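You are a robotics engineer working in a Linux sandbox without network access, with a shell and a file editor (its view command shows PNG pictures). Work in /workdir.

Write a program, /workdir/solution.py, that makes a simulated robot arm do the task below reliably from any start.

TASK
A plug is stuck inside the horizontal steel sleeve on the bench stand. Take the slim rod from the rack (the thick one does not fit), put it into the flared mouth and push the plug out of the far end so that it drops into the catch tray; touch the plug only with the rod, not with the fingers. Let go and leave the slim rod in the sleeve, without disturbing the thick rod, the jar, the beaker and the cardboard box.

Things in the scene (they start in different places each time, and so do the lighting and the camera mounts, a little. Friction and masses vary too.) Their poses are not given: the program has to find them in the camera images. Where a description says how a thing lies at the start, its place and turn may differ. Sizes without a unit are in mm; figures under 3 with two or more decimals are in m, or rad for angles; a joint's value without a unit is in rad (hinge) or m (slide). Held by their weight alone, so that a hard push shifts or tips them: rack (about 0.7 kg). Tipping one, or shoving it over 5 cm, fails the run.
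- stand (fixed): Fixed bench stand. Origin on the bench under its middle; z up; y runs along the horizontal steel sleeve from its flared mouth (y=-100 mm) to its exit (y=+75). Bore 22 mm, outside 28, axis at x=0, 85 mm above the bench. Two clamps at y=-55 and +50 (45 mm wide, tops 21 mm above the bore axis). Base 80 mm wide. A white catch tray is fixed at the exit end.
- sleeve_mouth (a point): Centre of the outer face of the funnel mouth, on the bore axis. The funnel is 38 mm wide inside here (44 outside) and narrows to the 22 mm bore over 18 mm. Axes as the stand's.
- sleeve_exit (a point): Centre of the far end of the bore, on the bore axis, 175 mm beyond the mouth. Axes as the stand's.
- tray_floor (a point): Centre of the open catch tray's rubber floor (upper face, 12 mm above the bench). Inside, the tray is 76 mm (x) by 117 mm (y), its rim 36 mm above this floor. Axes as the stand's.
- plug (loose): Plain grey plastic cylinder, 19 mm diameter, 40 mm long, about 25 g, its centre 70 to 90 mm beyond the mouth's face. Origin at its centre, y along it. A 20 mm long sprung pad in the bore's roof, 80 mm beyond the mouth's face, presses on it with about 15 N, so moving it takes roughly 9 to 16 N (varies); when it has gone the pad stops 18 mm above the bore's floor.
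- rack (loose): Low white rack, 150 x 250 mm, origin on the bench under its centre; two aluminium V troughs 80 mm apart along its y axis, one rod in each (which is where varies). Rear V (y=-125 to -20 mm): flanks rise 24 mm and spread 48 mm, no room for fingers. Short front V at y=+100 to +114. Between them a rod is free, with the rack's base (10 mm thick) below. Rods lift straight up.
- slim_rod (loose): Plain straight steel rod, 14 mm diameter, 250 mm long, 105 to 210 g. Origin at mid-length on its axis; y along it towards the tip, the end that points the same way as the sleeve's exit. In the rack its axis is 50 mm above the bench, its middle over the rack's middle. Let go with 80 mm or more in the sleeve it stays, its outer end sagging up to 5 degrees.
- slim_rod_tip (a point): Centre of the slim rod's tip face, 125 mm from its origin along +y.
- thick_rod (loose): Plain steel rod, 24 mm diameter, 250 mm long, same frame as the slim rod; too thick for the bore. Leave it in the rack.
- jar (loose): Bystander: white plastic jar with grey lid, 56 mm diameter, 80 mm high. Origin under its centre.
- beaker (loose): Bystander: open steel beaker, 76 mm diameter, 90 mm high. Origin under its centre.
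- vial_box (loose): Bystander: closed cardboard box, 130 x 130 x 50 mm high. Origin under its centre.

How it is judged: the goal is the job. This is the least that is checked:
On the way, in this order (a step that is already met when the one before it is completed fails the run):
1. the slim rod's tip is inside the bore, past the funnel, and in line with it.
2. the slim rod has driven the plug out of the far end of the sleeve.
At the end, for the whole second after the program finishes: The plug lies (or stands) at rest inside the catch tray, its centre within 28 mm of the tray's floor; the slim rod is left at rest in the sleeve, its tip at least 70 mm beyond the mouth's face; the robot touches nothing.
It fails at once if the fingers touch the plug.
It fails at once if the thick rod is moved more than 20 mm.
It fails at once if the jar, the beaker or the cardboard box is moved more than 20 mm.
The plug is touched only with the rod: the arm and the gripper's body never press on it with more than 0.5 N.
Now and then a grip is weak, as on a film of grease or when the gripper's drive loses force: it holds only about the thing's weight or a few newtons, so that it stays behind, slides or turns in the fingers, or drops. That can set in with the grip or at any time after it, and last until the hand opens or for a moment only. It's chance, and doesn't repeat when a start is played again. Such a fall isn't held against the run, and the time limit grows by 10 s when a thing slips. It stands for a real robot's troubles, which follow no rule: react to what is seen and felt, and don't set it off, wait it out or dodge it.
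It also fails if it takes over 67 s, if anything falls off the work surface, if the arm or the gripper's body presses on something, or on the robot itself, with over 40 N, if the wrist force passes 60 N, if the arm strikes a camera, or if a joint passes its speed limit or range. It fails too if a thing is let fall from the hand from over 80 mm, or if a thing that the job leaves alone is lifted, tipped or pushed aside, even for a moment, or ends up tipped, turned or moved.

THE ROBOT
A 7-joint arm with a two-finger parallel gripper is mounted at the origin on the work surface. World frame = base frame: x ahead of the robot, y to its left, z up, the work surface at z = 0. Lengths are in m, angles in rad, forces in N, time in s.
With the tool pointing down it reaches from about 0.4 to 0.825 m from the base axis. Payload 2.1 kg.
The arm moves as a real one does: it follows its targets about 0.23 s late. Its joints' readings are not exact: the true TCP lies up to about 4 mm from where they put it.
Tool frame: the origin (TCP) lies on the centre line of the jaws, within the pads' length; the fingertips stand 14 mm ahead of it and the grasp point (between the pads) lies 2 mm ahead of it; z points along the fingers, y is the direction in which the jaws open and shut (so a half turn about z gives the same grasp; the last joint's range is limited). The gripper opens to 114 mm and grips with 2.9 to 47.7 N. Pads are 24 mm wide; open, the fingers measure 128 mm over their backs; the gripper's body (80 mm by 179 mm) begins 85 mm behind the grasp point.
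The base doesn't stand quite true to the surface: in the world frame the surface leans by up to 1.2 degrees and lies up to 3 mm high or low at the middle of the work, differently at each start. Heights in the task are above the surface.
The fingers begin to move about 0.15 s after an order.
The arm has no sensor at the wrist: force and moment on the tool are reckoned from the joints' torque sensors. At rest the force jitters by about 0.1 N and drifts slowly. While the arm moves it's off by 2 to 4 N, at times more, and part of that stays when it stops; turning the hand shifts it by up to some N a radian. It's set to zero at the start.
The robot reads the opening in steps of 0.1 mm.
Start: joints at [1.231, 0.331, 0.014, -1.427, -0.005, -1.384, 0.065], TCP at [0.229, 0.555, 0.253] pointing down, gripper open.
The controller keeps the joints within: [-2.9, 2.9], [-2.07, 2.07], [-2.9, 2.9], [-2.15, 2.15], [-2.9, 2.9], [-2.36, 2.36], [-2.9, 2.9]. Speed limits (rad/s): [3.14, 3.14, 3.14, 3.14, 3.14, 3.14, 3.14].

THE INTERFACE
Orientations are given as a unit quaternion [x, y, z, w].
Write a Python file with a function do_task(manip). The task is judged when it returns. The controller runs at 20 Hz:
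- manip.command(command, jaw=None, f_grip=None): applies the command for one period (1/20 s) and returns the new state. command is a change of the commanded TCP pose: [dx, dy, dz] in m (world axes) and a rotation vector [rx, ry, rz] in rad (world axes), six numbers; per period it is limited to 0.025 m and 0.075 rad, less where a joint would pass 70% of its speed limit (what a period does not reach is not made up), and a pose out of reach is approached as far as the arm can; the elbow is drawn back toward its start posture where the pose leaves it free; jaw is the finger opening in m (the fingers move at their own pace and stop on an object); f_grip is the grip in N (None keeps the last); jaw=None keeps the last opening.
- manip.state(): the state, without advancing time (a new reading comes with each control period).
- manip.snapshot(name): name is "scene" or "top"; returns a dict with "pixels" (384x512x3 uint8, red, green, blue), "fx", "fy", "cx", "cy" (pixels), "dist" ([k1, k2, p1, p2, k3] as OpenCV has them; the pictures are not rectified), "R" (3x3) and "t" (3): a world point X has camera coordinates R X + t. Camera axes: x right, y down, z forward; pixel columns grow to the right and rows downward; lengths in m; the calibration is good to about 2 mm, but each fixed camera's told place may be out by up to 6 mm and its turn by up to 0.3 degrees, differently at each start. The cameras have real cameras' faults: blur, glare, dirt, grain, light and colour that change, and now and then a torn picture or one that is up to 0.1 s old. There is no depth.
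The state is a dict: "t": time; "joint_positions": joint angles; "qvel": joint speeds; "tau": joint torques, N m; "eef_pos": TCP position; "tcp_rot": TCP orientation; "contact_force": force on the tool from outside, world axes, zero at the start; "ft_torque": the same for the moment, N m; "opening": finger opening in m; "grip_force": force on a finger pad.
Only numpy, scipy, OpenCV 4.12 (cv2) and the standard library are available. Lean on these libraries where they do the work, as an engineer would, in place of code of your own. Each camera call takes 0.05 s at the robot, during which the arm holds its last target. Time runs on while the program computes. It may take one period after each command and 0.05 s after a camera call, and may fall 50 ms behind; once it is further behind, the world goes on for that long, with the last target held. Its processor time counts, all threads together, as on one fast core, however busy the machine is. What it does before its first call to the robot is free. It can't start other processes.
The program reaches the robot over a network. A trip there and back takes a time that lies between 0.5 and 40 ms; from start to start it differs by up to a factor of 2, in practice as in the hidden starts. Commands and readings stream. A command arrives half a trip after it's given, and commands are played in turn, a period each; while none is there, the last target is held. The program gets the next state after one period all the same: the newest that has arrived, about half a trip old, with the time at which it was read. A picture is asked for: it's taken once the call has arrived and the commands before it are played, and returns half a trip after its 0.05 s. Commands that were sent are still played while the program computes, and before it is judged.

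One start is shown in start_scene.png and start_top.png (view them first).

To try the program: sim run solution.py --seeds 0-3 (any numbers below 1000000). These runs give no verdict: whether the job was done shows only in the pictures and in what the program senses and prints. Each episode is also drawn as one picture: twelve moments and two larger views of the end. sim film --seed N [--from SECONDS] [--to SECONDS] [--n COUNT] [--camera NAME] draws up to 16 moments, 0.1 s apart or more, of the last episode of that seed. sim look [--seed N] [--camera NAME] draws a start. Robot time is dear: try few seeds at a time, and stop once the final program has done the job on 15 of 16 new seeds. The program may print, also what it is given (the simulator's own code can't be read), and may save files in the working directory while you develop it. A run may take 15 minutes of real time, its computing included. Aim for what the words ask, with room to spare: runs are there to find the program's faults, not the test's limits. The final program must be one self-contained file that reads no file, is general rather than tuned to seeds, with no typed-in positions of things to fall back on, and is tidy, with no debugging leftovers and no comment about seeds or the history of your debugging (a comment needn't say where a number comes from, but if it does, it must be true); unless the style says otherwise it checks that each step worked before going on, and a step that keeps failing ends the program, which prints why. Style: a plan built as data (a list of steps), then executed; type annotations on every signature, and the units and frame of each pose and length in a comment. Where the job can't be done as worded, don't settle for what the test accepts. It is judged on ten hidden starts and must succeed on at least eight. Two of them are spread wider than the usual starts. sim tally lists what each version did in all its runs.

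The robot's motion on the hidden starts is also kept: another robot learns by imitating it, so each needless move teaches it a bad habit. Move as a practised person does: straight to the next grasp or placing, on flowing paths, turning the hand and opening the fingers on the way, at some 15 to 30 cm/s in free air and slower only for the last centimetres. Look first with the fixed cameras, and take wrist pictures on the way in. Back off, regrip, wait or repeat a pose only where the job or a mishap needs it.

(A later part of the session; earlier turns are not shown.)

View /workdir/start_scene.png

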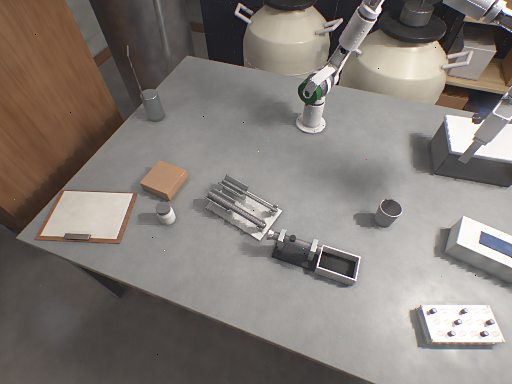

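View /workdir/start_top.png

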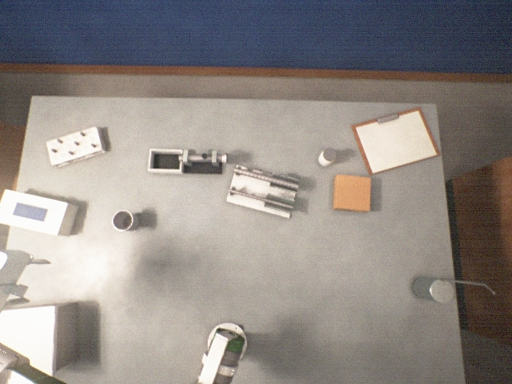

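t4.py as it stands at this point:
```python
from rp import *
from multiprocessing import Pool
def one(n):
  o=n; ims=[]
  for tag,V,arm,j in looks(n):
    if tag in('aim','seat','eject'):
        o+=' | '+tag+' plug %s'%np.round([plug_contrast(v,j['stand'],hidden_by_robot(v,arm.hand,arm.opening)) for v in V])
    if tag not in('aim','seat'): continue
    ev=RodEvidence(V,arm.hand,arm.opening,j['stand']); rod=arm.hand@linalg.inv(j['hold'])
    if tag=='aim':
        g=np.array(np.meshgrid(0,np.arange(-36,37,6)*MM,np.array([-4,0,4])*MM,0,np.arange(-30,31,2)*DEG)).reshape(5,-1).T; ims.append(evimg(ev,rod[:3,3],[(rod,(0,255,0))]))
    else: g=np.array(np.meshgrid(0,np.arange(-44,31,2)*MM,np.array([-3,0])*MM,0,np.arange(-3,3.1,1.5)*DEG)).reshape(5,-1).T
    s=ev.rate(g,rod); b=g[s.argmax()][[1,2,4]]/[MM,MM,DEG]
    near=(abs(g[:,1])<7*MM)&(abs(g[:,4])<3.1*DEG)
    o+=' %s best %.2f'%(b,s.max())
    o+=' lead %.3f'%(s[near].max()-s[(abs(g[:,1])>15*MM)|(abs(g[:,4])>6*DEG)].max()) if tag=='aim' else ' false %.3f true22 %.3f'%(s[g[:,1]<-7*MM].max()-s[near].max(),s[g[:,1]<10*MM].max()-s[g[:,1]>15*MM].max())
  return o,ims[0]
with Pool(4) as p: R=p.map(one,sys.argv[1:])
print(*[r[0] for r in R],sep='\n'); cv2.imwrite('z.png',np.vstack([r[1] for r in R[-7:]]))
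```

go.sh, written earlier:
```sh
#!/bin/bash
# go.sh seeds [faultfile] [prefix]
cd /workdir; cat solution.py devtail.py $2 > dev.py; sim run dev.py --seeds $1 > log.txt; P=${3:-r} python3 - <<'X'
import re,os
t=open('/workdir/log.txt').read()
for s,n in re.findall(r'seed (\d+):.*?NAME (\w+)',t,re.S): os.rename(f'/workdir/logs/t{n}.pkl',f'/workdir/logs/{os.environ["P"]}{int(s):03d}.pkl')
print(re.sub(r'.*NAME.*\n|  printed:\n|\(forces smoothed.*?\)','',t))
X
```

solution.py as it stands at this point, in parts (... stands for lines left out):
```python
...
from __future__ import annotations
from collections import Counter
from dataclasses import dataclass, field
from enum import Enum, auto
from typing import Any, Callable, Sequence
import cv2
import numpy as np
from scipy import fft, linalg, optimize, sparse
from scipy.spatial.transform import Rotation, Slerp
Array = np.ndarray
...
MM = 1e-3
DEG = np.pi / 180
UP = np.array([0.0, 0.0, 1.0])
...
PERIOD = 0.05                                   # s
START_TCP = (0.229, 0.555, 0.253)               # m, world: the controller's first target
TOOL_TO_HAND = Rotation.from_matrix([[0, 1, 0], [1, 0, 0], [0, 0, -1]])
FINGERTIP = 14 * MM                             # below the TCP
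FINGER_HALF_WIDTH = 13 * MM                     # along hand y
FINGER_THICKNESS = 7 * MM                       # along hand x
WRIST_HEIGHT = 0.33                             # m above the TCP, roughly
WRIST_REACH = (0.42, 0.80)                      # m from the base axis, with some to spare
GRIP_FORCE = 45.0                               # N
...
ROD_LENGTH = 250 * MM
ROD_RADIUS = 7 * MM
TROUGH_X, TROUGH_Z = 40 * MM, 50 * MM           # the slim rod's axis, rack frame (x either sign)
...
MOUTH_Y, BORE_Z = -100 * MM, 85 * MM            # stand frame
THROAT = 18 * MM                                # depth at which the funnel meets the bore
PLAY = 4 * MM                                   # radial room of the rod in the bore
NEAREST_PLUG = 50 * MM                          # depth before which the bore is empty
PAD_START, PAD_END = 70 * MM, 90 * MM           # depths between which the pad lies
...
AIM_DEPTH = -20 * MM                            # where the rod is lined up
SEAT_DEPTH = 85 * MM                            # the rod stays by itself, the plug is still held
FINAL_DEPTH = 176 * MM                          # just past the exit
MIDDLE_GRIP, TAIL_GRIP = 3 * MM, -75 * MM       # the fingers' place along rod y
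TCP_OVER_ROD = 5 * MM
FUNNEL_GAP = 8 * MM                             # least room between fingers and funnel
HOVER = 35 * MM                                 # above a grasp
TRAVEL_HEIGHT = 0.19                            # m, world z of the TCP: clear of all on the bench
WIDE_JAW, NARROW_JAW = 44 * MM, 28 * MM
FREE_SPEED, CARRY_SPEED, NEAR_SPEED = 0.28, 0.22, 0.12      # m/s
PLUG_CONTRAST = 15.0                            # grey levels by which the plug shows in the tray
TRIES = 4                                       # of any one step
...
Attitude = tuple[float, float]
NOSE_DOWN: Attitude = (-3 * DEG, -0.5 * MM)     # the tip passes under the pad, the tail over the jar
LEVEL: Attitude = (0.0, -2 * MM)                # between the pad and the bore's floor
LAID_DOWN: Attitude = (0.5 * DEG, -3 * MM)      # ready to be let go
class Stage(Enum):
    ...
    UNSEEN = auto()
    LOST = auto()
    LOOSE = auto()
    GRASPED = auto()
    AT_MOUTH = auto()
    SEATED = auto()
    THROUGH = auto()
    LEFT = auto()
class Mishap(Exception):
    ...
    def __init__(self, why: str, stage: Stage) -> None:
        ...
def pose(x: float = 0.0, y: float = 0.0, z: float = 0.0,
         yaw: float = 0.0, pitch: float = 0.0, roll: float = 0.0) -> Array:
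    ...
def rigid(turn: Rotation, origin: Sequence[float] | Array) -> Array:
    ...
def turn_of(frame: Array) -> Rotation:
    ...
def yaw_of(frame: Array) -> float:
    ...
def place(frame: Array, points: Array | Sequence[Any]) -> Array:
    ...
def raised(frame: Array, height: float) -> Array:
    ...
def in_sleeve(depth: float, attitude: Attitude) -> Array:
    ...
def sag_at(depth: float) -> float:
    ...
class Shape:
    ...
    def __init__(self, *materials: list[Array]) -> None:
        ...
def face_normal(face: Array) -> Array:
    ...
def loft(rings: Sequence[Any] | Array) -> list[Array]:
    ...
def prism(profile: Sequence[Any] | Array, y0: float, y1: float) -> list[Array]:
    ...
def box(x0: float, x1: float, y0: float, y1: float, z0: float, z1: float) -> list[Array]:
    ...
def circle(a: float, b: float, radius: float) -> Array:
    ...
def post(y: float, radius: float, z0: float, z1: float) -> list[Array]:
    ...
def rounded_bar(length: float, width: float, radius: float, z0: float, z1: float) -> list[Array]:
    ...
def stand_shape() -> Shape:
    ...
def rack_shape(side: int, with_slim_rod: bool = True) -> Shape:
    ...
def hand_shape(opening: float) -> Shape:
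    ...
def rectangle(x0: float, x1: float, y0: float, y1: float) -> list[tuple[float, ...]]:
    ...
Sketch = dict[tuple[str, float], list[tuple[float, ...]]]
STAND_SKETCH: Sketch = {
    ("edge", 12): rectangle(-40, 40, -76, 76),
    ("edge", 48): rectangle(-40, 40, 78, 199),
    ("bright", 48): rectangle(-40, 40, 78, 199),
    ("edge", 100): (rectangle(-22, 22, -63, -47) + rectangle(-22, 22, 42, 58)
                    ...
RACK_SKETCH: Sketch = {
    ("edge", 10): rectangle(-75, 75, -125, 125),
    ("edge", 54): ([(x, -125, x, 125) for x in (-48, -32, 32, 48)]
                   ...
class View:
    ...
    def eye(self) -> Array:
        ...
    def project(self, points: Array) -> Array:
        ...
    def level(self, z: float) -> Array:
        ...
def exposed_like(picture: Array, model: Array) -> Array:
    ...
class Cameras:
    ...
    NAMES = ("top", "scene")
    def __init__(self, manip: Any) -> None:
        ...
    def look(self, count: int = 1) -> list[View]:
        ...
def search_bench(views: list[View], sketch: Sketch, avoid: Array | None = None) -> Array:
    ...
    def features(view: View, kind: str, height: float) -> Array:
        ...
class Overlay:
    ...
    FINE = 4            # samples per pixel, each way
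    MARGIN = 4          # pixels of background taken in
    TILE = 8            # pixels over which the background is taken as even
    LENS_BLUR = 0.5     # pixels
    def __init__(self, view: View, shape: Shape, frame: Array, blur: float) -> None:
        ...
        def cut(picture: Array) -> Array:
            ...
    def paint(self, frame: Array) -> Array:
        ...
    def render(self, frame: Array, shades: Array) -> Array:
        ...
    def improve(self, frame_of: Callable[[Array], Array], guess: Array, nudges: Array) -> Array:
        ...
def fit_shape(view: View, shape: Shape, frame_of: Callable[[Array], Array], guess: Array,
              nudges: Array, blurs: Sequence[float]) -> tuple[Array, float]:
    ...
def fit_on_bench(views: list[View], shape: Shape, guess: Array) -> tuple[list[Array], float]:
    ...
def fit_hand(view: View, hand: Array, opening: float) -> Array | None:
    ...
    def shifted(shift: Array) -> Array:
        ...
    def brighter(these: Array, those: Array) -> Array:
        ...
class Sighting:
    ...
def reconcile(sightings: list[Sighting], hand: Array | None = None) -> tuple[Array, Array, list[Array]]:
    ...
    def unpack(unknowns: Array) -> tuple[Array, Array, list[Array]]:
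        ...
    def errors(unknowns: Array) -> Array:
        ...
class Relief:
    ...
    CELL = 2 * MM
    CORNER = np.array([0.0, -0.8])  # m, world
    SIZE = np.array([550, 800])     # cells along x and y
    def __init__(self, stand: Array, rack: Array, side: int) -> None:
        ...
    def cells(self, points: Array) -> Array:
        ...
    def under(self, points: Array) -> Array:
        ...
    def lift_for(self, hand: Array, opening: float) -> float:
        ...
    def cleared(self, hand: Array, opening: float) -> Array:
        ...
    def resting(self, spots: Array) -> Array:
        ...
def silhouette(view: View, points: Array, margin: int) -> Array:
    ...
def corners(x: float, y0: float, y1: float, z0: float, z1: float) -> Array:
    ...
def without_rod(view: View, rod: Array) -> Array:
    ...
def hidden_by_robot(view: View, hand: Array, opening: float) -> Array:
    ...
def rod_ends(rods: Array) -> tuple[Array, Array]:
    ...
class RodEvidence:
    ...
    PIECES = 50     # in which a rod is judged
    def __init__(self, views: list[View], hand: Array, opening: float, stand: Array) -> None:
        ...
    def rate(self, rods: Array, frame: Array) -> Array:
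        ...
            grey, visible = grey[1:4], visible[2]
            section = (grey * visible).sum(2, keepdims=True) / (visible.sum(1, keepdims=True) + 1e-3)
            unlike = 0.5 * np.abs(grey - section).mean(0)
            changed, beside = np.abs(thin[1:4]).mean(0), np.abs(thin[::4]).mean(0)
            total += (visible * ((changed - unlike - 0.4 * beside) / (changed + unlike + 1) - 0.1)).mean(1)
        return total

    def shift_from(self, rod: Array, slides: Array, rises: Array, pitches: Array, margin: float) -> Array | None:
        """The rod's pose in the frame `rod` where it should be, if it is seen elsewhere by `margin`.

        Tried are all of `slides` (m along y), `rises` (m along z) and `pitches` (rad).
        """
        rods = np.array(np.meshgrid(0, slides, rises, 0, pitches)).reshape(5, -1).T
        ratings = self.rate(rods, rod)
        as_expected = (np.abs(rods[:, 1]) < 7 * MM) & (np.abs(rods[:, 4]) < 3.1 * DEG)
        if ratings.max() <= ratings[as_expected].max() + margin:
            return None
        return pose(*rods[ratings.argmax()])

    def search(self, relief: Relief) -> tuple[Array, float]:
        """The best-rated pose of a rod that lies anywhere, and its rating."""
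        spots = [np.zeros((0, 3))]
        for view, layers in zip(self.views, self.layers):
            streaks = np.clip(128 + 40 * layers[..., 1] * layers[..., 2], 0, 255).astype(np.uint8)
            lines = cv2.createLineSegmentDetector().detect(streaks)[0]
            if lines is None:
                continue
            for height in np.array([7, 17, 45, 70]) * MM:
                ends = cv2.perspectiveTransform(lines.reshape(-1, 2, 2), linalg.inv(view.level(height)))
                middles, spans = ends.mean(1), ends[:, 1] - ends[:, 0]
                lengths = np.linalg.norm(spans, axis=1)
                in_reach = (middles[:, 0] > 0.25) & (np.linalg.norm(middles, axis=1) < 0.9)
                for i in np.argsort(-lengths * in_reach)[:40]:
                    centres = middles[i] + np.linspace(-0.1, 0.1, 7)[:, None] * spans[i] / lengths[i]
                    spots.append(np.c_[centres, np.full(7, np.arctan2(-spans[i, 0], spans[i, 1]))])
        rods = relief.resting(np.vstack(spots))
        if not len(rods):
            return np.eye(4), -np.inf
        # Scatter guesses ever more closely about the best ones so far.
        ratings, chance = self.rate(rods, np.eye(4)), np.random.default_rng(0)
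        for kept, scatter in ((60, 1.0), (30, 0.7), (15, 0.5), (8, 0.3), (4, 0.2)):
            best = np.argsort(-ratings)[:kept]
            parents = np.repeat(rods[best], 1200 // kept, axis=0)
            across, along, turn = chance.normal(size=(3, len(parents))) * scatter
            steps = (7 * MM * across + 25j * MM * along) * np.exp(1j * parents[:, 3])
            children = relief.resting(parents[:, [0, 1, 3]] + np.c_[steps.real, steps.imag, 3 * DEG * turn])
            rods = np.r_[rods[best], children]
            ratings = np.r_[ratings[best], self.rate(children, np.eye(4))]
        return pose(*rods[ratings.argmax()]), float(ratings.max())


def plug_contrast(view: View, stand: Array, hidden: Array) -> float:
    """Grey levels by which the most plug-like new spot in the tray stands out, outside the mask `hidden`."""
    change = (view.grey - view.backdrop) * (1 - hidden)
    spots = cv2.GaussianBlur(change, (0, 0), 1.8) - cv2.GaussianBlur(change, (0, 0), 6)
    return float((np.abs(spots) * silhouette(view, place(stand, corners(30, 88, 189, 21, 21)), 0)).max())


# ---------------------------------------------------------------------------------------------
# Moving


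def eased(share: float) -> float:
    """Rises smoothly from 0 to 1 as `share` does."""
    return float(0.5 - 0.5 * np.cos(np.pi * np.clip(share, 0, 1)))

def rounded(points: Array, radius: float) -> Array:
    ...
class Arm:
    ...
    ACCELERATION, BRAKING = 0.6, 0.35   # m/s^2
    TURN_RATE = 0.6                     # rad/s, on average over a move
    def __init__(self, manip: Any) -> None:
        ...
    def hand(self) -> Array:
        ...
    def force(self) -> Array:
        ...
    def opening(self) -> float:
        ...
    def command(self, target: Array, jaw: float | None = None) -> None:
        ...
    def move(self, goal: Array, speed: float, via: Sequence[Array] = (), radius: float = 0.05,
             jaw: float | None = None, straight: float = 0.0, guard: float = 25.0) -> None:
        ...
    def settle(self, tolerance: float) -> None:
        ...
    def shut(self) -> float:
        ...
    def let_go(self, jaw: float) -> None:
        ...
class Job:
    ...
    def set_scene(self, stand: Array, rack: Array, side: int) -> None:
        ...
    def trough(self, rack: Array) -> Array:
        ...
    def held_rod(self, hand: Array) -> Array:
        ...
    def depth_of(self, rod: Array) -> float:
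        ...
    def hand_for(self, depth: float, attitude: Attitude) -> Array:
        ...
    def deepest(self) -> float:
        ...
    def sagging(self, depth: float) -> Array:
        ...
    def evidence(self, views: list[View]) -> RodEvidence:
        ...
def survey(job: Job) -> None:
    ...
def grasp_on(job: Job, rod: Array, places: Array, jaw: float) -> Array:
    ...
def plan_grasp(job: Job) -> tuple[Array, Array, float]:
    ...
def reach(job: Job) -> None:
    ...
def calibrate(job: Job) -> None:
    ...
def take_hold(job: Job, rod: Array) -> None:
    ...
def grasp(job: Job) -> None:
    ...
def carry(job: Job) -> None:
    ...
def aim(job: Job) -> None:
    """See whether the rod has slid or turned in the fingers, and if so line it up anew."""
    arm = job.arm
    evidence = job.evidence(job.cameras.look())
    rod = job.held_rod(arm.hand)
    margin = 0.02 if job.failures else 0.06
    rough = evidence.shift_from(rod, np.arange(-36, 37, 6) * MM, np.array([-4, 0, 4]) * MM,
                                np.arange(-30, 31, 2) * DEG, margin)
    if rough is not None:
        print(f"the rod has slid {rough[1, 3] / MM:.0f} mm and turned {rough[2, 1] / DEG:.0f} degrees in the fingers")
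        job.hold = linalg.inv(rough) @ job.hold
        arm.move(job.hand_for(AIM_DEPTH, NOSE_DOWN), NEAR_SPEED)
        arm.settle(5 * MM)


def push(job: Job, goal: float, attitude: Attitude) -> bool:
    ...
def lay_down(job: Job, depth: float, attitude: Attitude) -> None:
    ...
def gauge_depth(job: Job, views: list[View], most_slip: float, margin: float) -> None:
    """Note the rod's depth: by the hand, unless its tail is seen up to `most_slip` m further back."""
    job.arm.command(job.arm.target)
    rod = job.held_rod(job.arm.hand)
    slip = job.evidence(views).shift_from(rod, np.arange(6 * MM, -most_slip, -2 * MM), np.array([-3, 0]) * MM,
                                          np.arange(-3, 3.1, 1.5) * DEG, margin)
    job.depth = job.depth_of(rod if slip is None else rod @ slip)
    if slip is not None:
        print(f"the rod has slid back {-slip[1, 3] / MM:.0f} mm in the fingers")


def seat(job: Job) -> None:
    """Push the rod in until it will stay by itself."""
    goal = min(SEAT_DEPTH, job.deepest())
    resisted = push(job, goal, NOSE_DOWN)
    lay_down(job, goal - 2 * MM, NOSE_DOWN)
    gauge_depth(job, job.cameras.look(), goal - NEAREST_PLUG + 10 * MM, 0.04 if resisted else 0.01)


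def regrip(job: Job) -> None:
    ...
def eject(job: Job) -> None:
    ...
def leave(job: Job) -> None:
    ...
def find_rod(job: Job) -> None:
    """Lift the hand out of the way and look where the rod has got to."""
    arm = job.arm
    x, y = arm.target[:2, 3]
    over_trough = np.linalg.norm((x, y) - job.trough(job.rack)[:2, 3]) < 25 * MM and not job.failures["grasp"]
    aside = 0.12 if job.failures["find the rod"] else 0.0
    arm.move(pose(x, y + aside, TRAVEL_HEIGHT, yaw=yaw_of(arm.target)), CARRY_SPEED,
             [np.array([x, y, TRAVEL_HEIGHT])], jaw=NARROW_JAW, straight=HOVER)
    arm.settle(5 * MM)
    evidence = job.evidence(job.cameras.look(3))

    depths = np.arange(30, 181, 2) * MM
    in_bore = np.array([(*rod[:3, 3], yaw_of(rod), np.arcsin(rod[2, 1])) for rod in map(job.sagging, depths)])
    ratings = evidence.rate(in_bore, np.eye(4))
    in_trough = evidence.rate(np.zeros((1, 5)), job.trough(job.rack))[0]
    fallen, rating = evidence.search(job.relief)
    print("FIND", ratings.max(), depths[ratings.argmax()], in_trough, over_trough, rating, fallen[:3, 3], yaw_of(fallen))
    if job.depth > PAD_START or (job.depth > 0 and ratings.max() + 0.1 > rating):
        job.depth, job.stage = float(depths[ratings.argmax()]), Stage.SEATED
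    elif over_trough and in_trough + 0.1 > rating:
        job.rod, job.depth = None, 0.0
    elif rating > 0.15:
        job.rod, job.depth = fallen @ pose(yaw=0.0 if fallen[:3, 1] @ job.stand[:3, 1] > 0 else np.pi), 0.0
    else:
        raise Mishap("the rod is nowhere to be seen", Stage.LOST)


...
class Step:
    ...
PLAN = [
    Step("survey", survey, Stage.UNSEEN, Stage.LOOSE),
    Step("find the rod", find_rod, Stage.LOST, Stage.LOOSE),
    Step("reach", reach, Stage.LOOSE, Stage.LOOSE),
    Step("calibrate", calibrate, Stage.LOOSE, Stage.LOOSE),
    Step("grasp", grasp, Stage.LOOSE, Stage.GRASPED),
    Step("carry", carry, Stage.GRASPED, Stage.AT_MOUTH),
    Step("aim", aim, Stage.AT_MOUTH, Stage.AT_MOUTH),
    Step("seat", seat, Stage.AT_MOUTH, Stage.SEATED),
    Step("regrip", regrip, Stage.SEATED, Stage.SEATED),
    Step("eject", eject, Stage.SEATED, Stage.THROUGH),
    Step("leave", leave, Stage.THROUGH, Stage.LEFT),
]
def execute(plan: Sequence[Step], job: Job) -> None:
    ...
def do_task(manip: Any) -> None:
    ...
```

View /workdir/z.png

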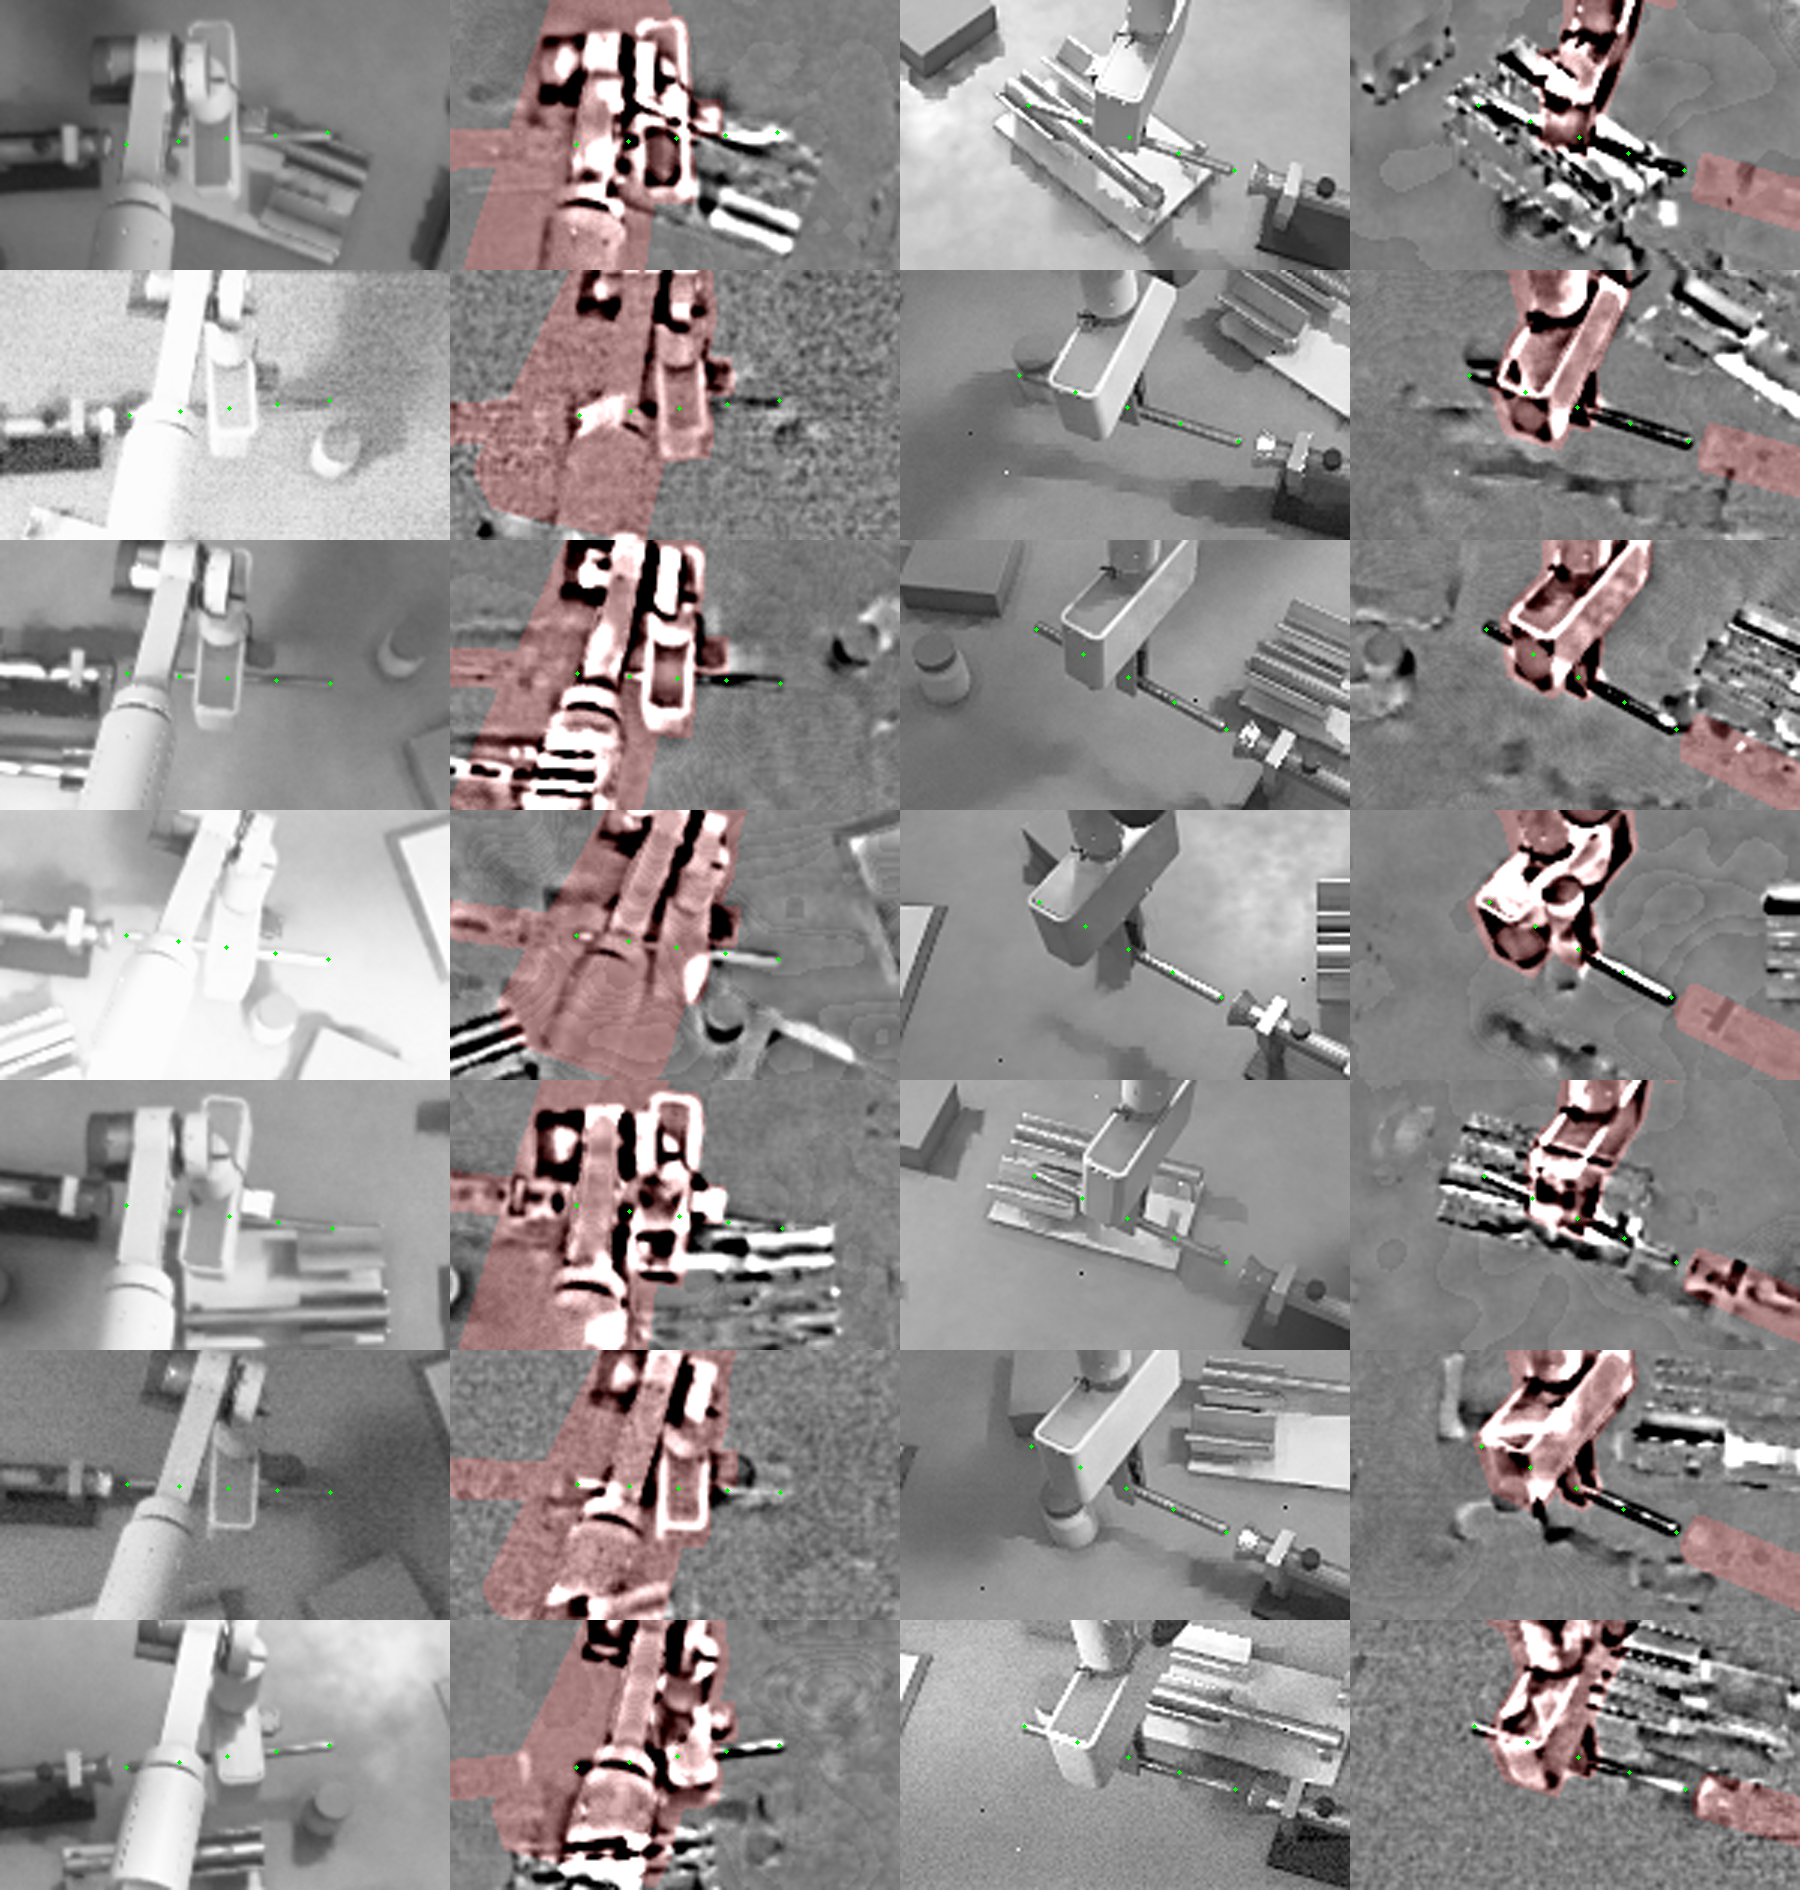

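```bash
cd /workdir; export OMP_NUM_THREADS=1 OPENBLAS_NUM_THREADS=1; rm head.py steps.py; cat > ed.py <<'E'
s=open('/workdir/solution.py').read()
def rep(a,b):
    global s
    assert s.count(a)==1,(s.count(a),a)
    s=s.replace(a,b)
def between(a,b,new):
    global s
    i=s.index(a); j=s.index(b,i) if b else len(s); s=s[:i]+new+s[j:]
def save(): open('/workdir/solution.py','w').write(s)
E
python3 - <<'E'
from ed import *
between("def plug_contrast","# -----",'''def plug_contrast(view: View, stand: Array, hidden: Array) -> float:
    """Grey levels by which a plug-sized spot has lit up on the tray's floor, outside the mask `hidden`."""
    floor = np.min([silhouette(view, place(stand, corners(33, 85, 192, z, z)), 0) for z in (17, 48)], 0) > hidden
    if not floor.any():
        return 0.0
    change = view.grey - view.backdrop
    return float(cv2.GaussianBlur((change - np.median(change[floor])) * floor, (0, 0), 1.8).max())


''')
between("    def shift_from(","    def search(",'''    def near(self, rod: Array, slides: Array, rises: Array, pitches: Array) -> tuple[Array, float, float]:
        """Try all `slides` (m along y), `rises` (m along z) and `pitches` (rad) about the pose `rod`.

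        Returns the best pose in that frame, its rating, and its lead over a rod that hasn't moved.
        """
        rods = np.array(np.meshgrid(0, slides, rises, 0, pitches)).reshape(5, -1).T
        ratings = self.rate(rods, rod)
        unmoved = (np.abs(rods[:, 1]) < 7 * MM) & (np.abs(rods[:, 4]) < 3.1 * DEG)
        return pose(*rods[ratings.argmax()]), ratings.max(), ratings.max() - ratings[unmoved].max()

''')
between("    margin = 0.02 if job.failures","        arm.move(job.hand_for(AIM_DEPTH, NOSE_DOWN), NEAR","""    shift, rating, lead = evidence.near(job.held_rod(arm.hand), np.arange(-36, 37, 4) * MM,
                                        np.array([-4, 0, 4]) * MM, np.arange(-30, 31, 2) * DEG)
    if rating > ROD_SEEN and lead > (0.02 if job.failures else 0.06):
        print(f"the rod has slid {shift[1, 3] / MM:.0f} mm and turned {shift[2, 1] / DEG:.0f} degrees in the fingers")
        job.hold = linalg.inv(shift) @ job.hold
""")
rep("""    rod = job.held_rod(arm.hand)
    shift""","    shift")
between("    slip = job.evidence(views).shift_from","def seat",'''    slip, _, lead = job.evidence(views).near(rod, np.arange(6 * MM, -most_slip, -2 * MM),
                                             np.array([-3, 0]) * MM, np.arange(-3, 3.1, 1.5) * DEG)
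    job.depth = job.depth_of(rod)
    if lead > margin:
        print(f"the rod has slid back {-slip[1, 3] / MM:.0f} mm in the fingers")
        job.depth += slip[1, 3]


''')
rep("0.04 if resisted else 0.01","0.02 if resisted else 0.005")
rep("elif rating > 0.15:","elif rating > ROD_SEEN:")
rep("TRIES = 4 ","ROD_SEEN = 0.15                                 # least rating (see RodEvidence) of a rod in full view\nTRIES = 4 ")
save()
E
python3 t4.py r00{5..9} r01{0..4} | sed -E 's/(plug \[[^]]*\])[^|]*/\1 /g'
cat > f_drop.py <<'E'
import os as _os
def _FAULT(p,tag,c,jaw,f):
    # opens the fingers for a moment once, a chosen number of periods into a step
    if tag==_TAG:
        n=p.fs['n']=p.fs.get('n',0)+1
        if _AT<=n<_AT+5: return c,.022,f
        if n==_AT+5: return c,0.,f
    return c,jaw,f
E
mk(){ (cat f_drop.py; echo "_TAG='$1';_AT=$2") > f.py; }
mk carry 1; ./go.sh 15 f.py a; mk carry 12;  ./go.sh 16-17 f.py b; mk carry 22;  ./go.sh 20,22 f.py c
```

```text
r005 | aim plug [2. 4.] | seat plug [1. 3.] | eject plug [ 2. 67.] 
r006 | aim plug [ 8. 10.] | seat plug [ 9. 11.] | eject plug [ 6. 83.] 
r007 | aim plug [1. 2.] | seat plug [1. 2.] | eject plug [ 0. 48.] 
r008 | aim plug [1. 0.] | seat plug [1. 0.] | eject plug [ 4. 74.] 
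r009 | aim plug [6. 1.] | seat plug [6. 1.] | eject plug [ 5. 33.] 
r010 | aim plug [3. 2.] | seat plug [2. 2.] | eject plug [ 5. 81.] 
r011 | aim plug [20.  1.] | seat plug [20.  0.] | eject plug [55. 61.] 
r012 | aim plug [2. 1.] | seat plug [6. 2.] | eject plug [ 7. 39.] 
r013 | aim plug [3. 1.] | seat plug [4. 1.] | eject plug [27. 61.] 
r014 | aim plug [2. 3.] | seat plug [1. 6.] | eject plug [ 2. 62.] 
seed 15: ran (36.67 s, 1.62 s of it while the program computed)
  peaks : {'wrist_N': 4.22, 'joint_speed': 0.7}
    carry: the rod has left the fingers
    FIND -0.028546663001179695 0.18 0.4980250746011734 False 0.594860315322876 [-0.18408408  0.80049902  0.01103258] 0.9669471014452747
    grasp: the fingers closed on nothing
    FIND -0.10623683407902718 0.18 0.7328586876392365 False 0.7417470812797546 [-0.95759954  0.15193901  0.00505649] 1.135286466255595
    reach: the arm can't get above the rod
    FIND -0.10294827073812485 0.18 0.73611119389534 False 0.5102081894874573 [-0.9622072  -0.06890929  0.00240045] -1.6430307977441092
    reach: the arm can't get above the rod
    FIND -0.10655619762837887 0.18 0.7384085953235626 False 0.521673858165741 [-0.94927387 -0.06789764  0.00240045] -1.6388669315064328
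    reach: the arm can't get above the rod
    FIND -0.10348572209477425 0.18 0.7358371019363403 False 0.6306372284889221 [-1.18805501 -0.02691365  0.00286324] -1.678032071465827
    reach: the arm can't get above the rod
    giving up: 'reach' has failed 4 times
seed 15 drawn, picture: /workdir/pics/film_37_15.png
1 run

seed 16: ran (33.56 s, 1.66 s of it while the program computed)
  peaks : {'wrist_N': 2.64, 'joint_speed': 0.55}
    carry: the rod has left the fingers
    FIND -0.050136491656303406 0.18 -0.061138805001974106 False 0.437243327498436 [0.27027339 0.12939887 0.00482058] 2.882136694376746
    grasp: the fingers closed on nothing
    FIND -0.06760567799210548 0.18 0.11511553823947906 False 0.6252923011779785 [-0.83054428 -0.0240451   0.0038637 ] -1.3551276097579563
    reach: the arm can't get above the rod
    FIND -0.07317405566573143 0.18 0.11296871304512024 False 0.6402722001075745 [-0.81309105 -0.02368892  0.0038648 ] -1.349624570214352
    reach: the arm can't get above the rod
    FIND -0.07235885225236416 0.18 0.11208271980285645 False 0.6347801685333252 [-0.81352861 -0.02363771  0.0038648 ] -1.3497254194716384
    reach: the arm can't get above the rod
    FIND -0.07109867036342621 0.18 0.11024308949708939 False 0.634929895401001 [-0.81414709 -0.02403524  0.0038637 ] -1.3538430237971013
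    reach: the arm can't get above the rod
    giving up: 'reach' has failed 4 times
seed 17: ran (21.98 s, 1.36 s of it while the program computed)
  peaks : {'wrist_N': 7.89, 'joint_speed': 0.26}
    carry: the rod has left the fingers
    FIND -0.15159259736537933 0.18 -0.47637828812003136 False 0.4366142600774765 [ 0.5303646  -0.12034388  0.01727028] 2.8855324080835767
    done
seed 16 drawn, picture: /workdir/pics/film_39_16.png
seed 17 drawn, picture: /workdir/pics/film_39_17.png
2 run

seed 20: ran (22.15 s, 0.97 s of it while the program computed)
  peaks : {'wrist_N': 7.76, 'joint_speed': 0.3}
    carry: the rod has left the fingers
    FIND 0.053583718836307526 0.04 -0.5983950197696686 False 0.4750390648841858 [ 0.68122049 -0.21271621  0.00773974] -2.8981201543713024
    done
seed 22: ran (42.81 s, 1.26 s of it while the program computed)
  peaks : {'wrist_N': 3.16, 'joint_speed': 0.72}
    carry: the rod has left the fingers
    FIND -0.11569616943597794 0.18 -0.5444865301251411 False 0.5218584537506104 [-1.66292055  0.83839674  0.00758058] -1.8667275076577743
    reach: the arm can't get above the rod
    FIND -0.15453632548451424 0.18 -0.6795325204730034 False 0.6314713954925537 [-0.91382561  0.11858872  0.00552024] -1.7574581947699517
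    reach: the arm can't get above the rod
    FIND -0.15912455320358276 0.18 -0.6624701395630836 False 0.5859845876693726 [-1.62594682  0.74860538  0.00751777] -1.800923816613203
    reach: the arm can't get above the rod
    FIND -0.15290627628564835 0.18 -0.6637922152876854 False 0.4075618088245392 [-1.41263245  0.67500867  0.00741098] -2.150461888852776
    reach: the arm can't get above the rod
    giving up: 'reach' has failed 4 times
seed 20 drawn, picture: /workdir/pics/film_41_20.png
seed 22 drawn, picture: /workdir/pics/film_41_22.png
2 run
```

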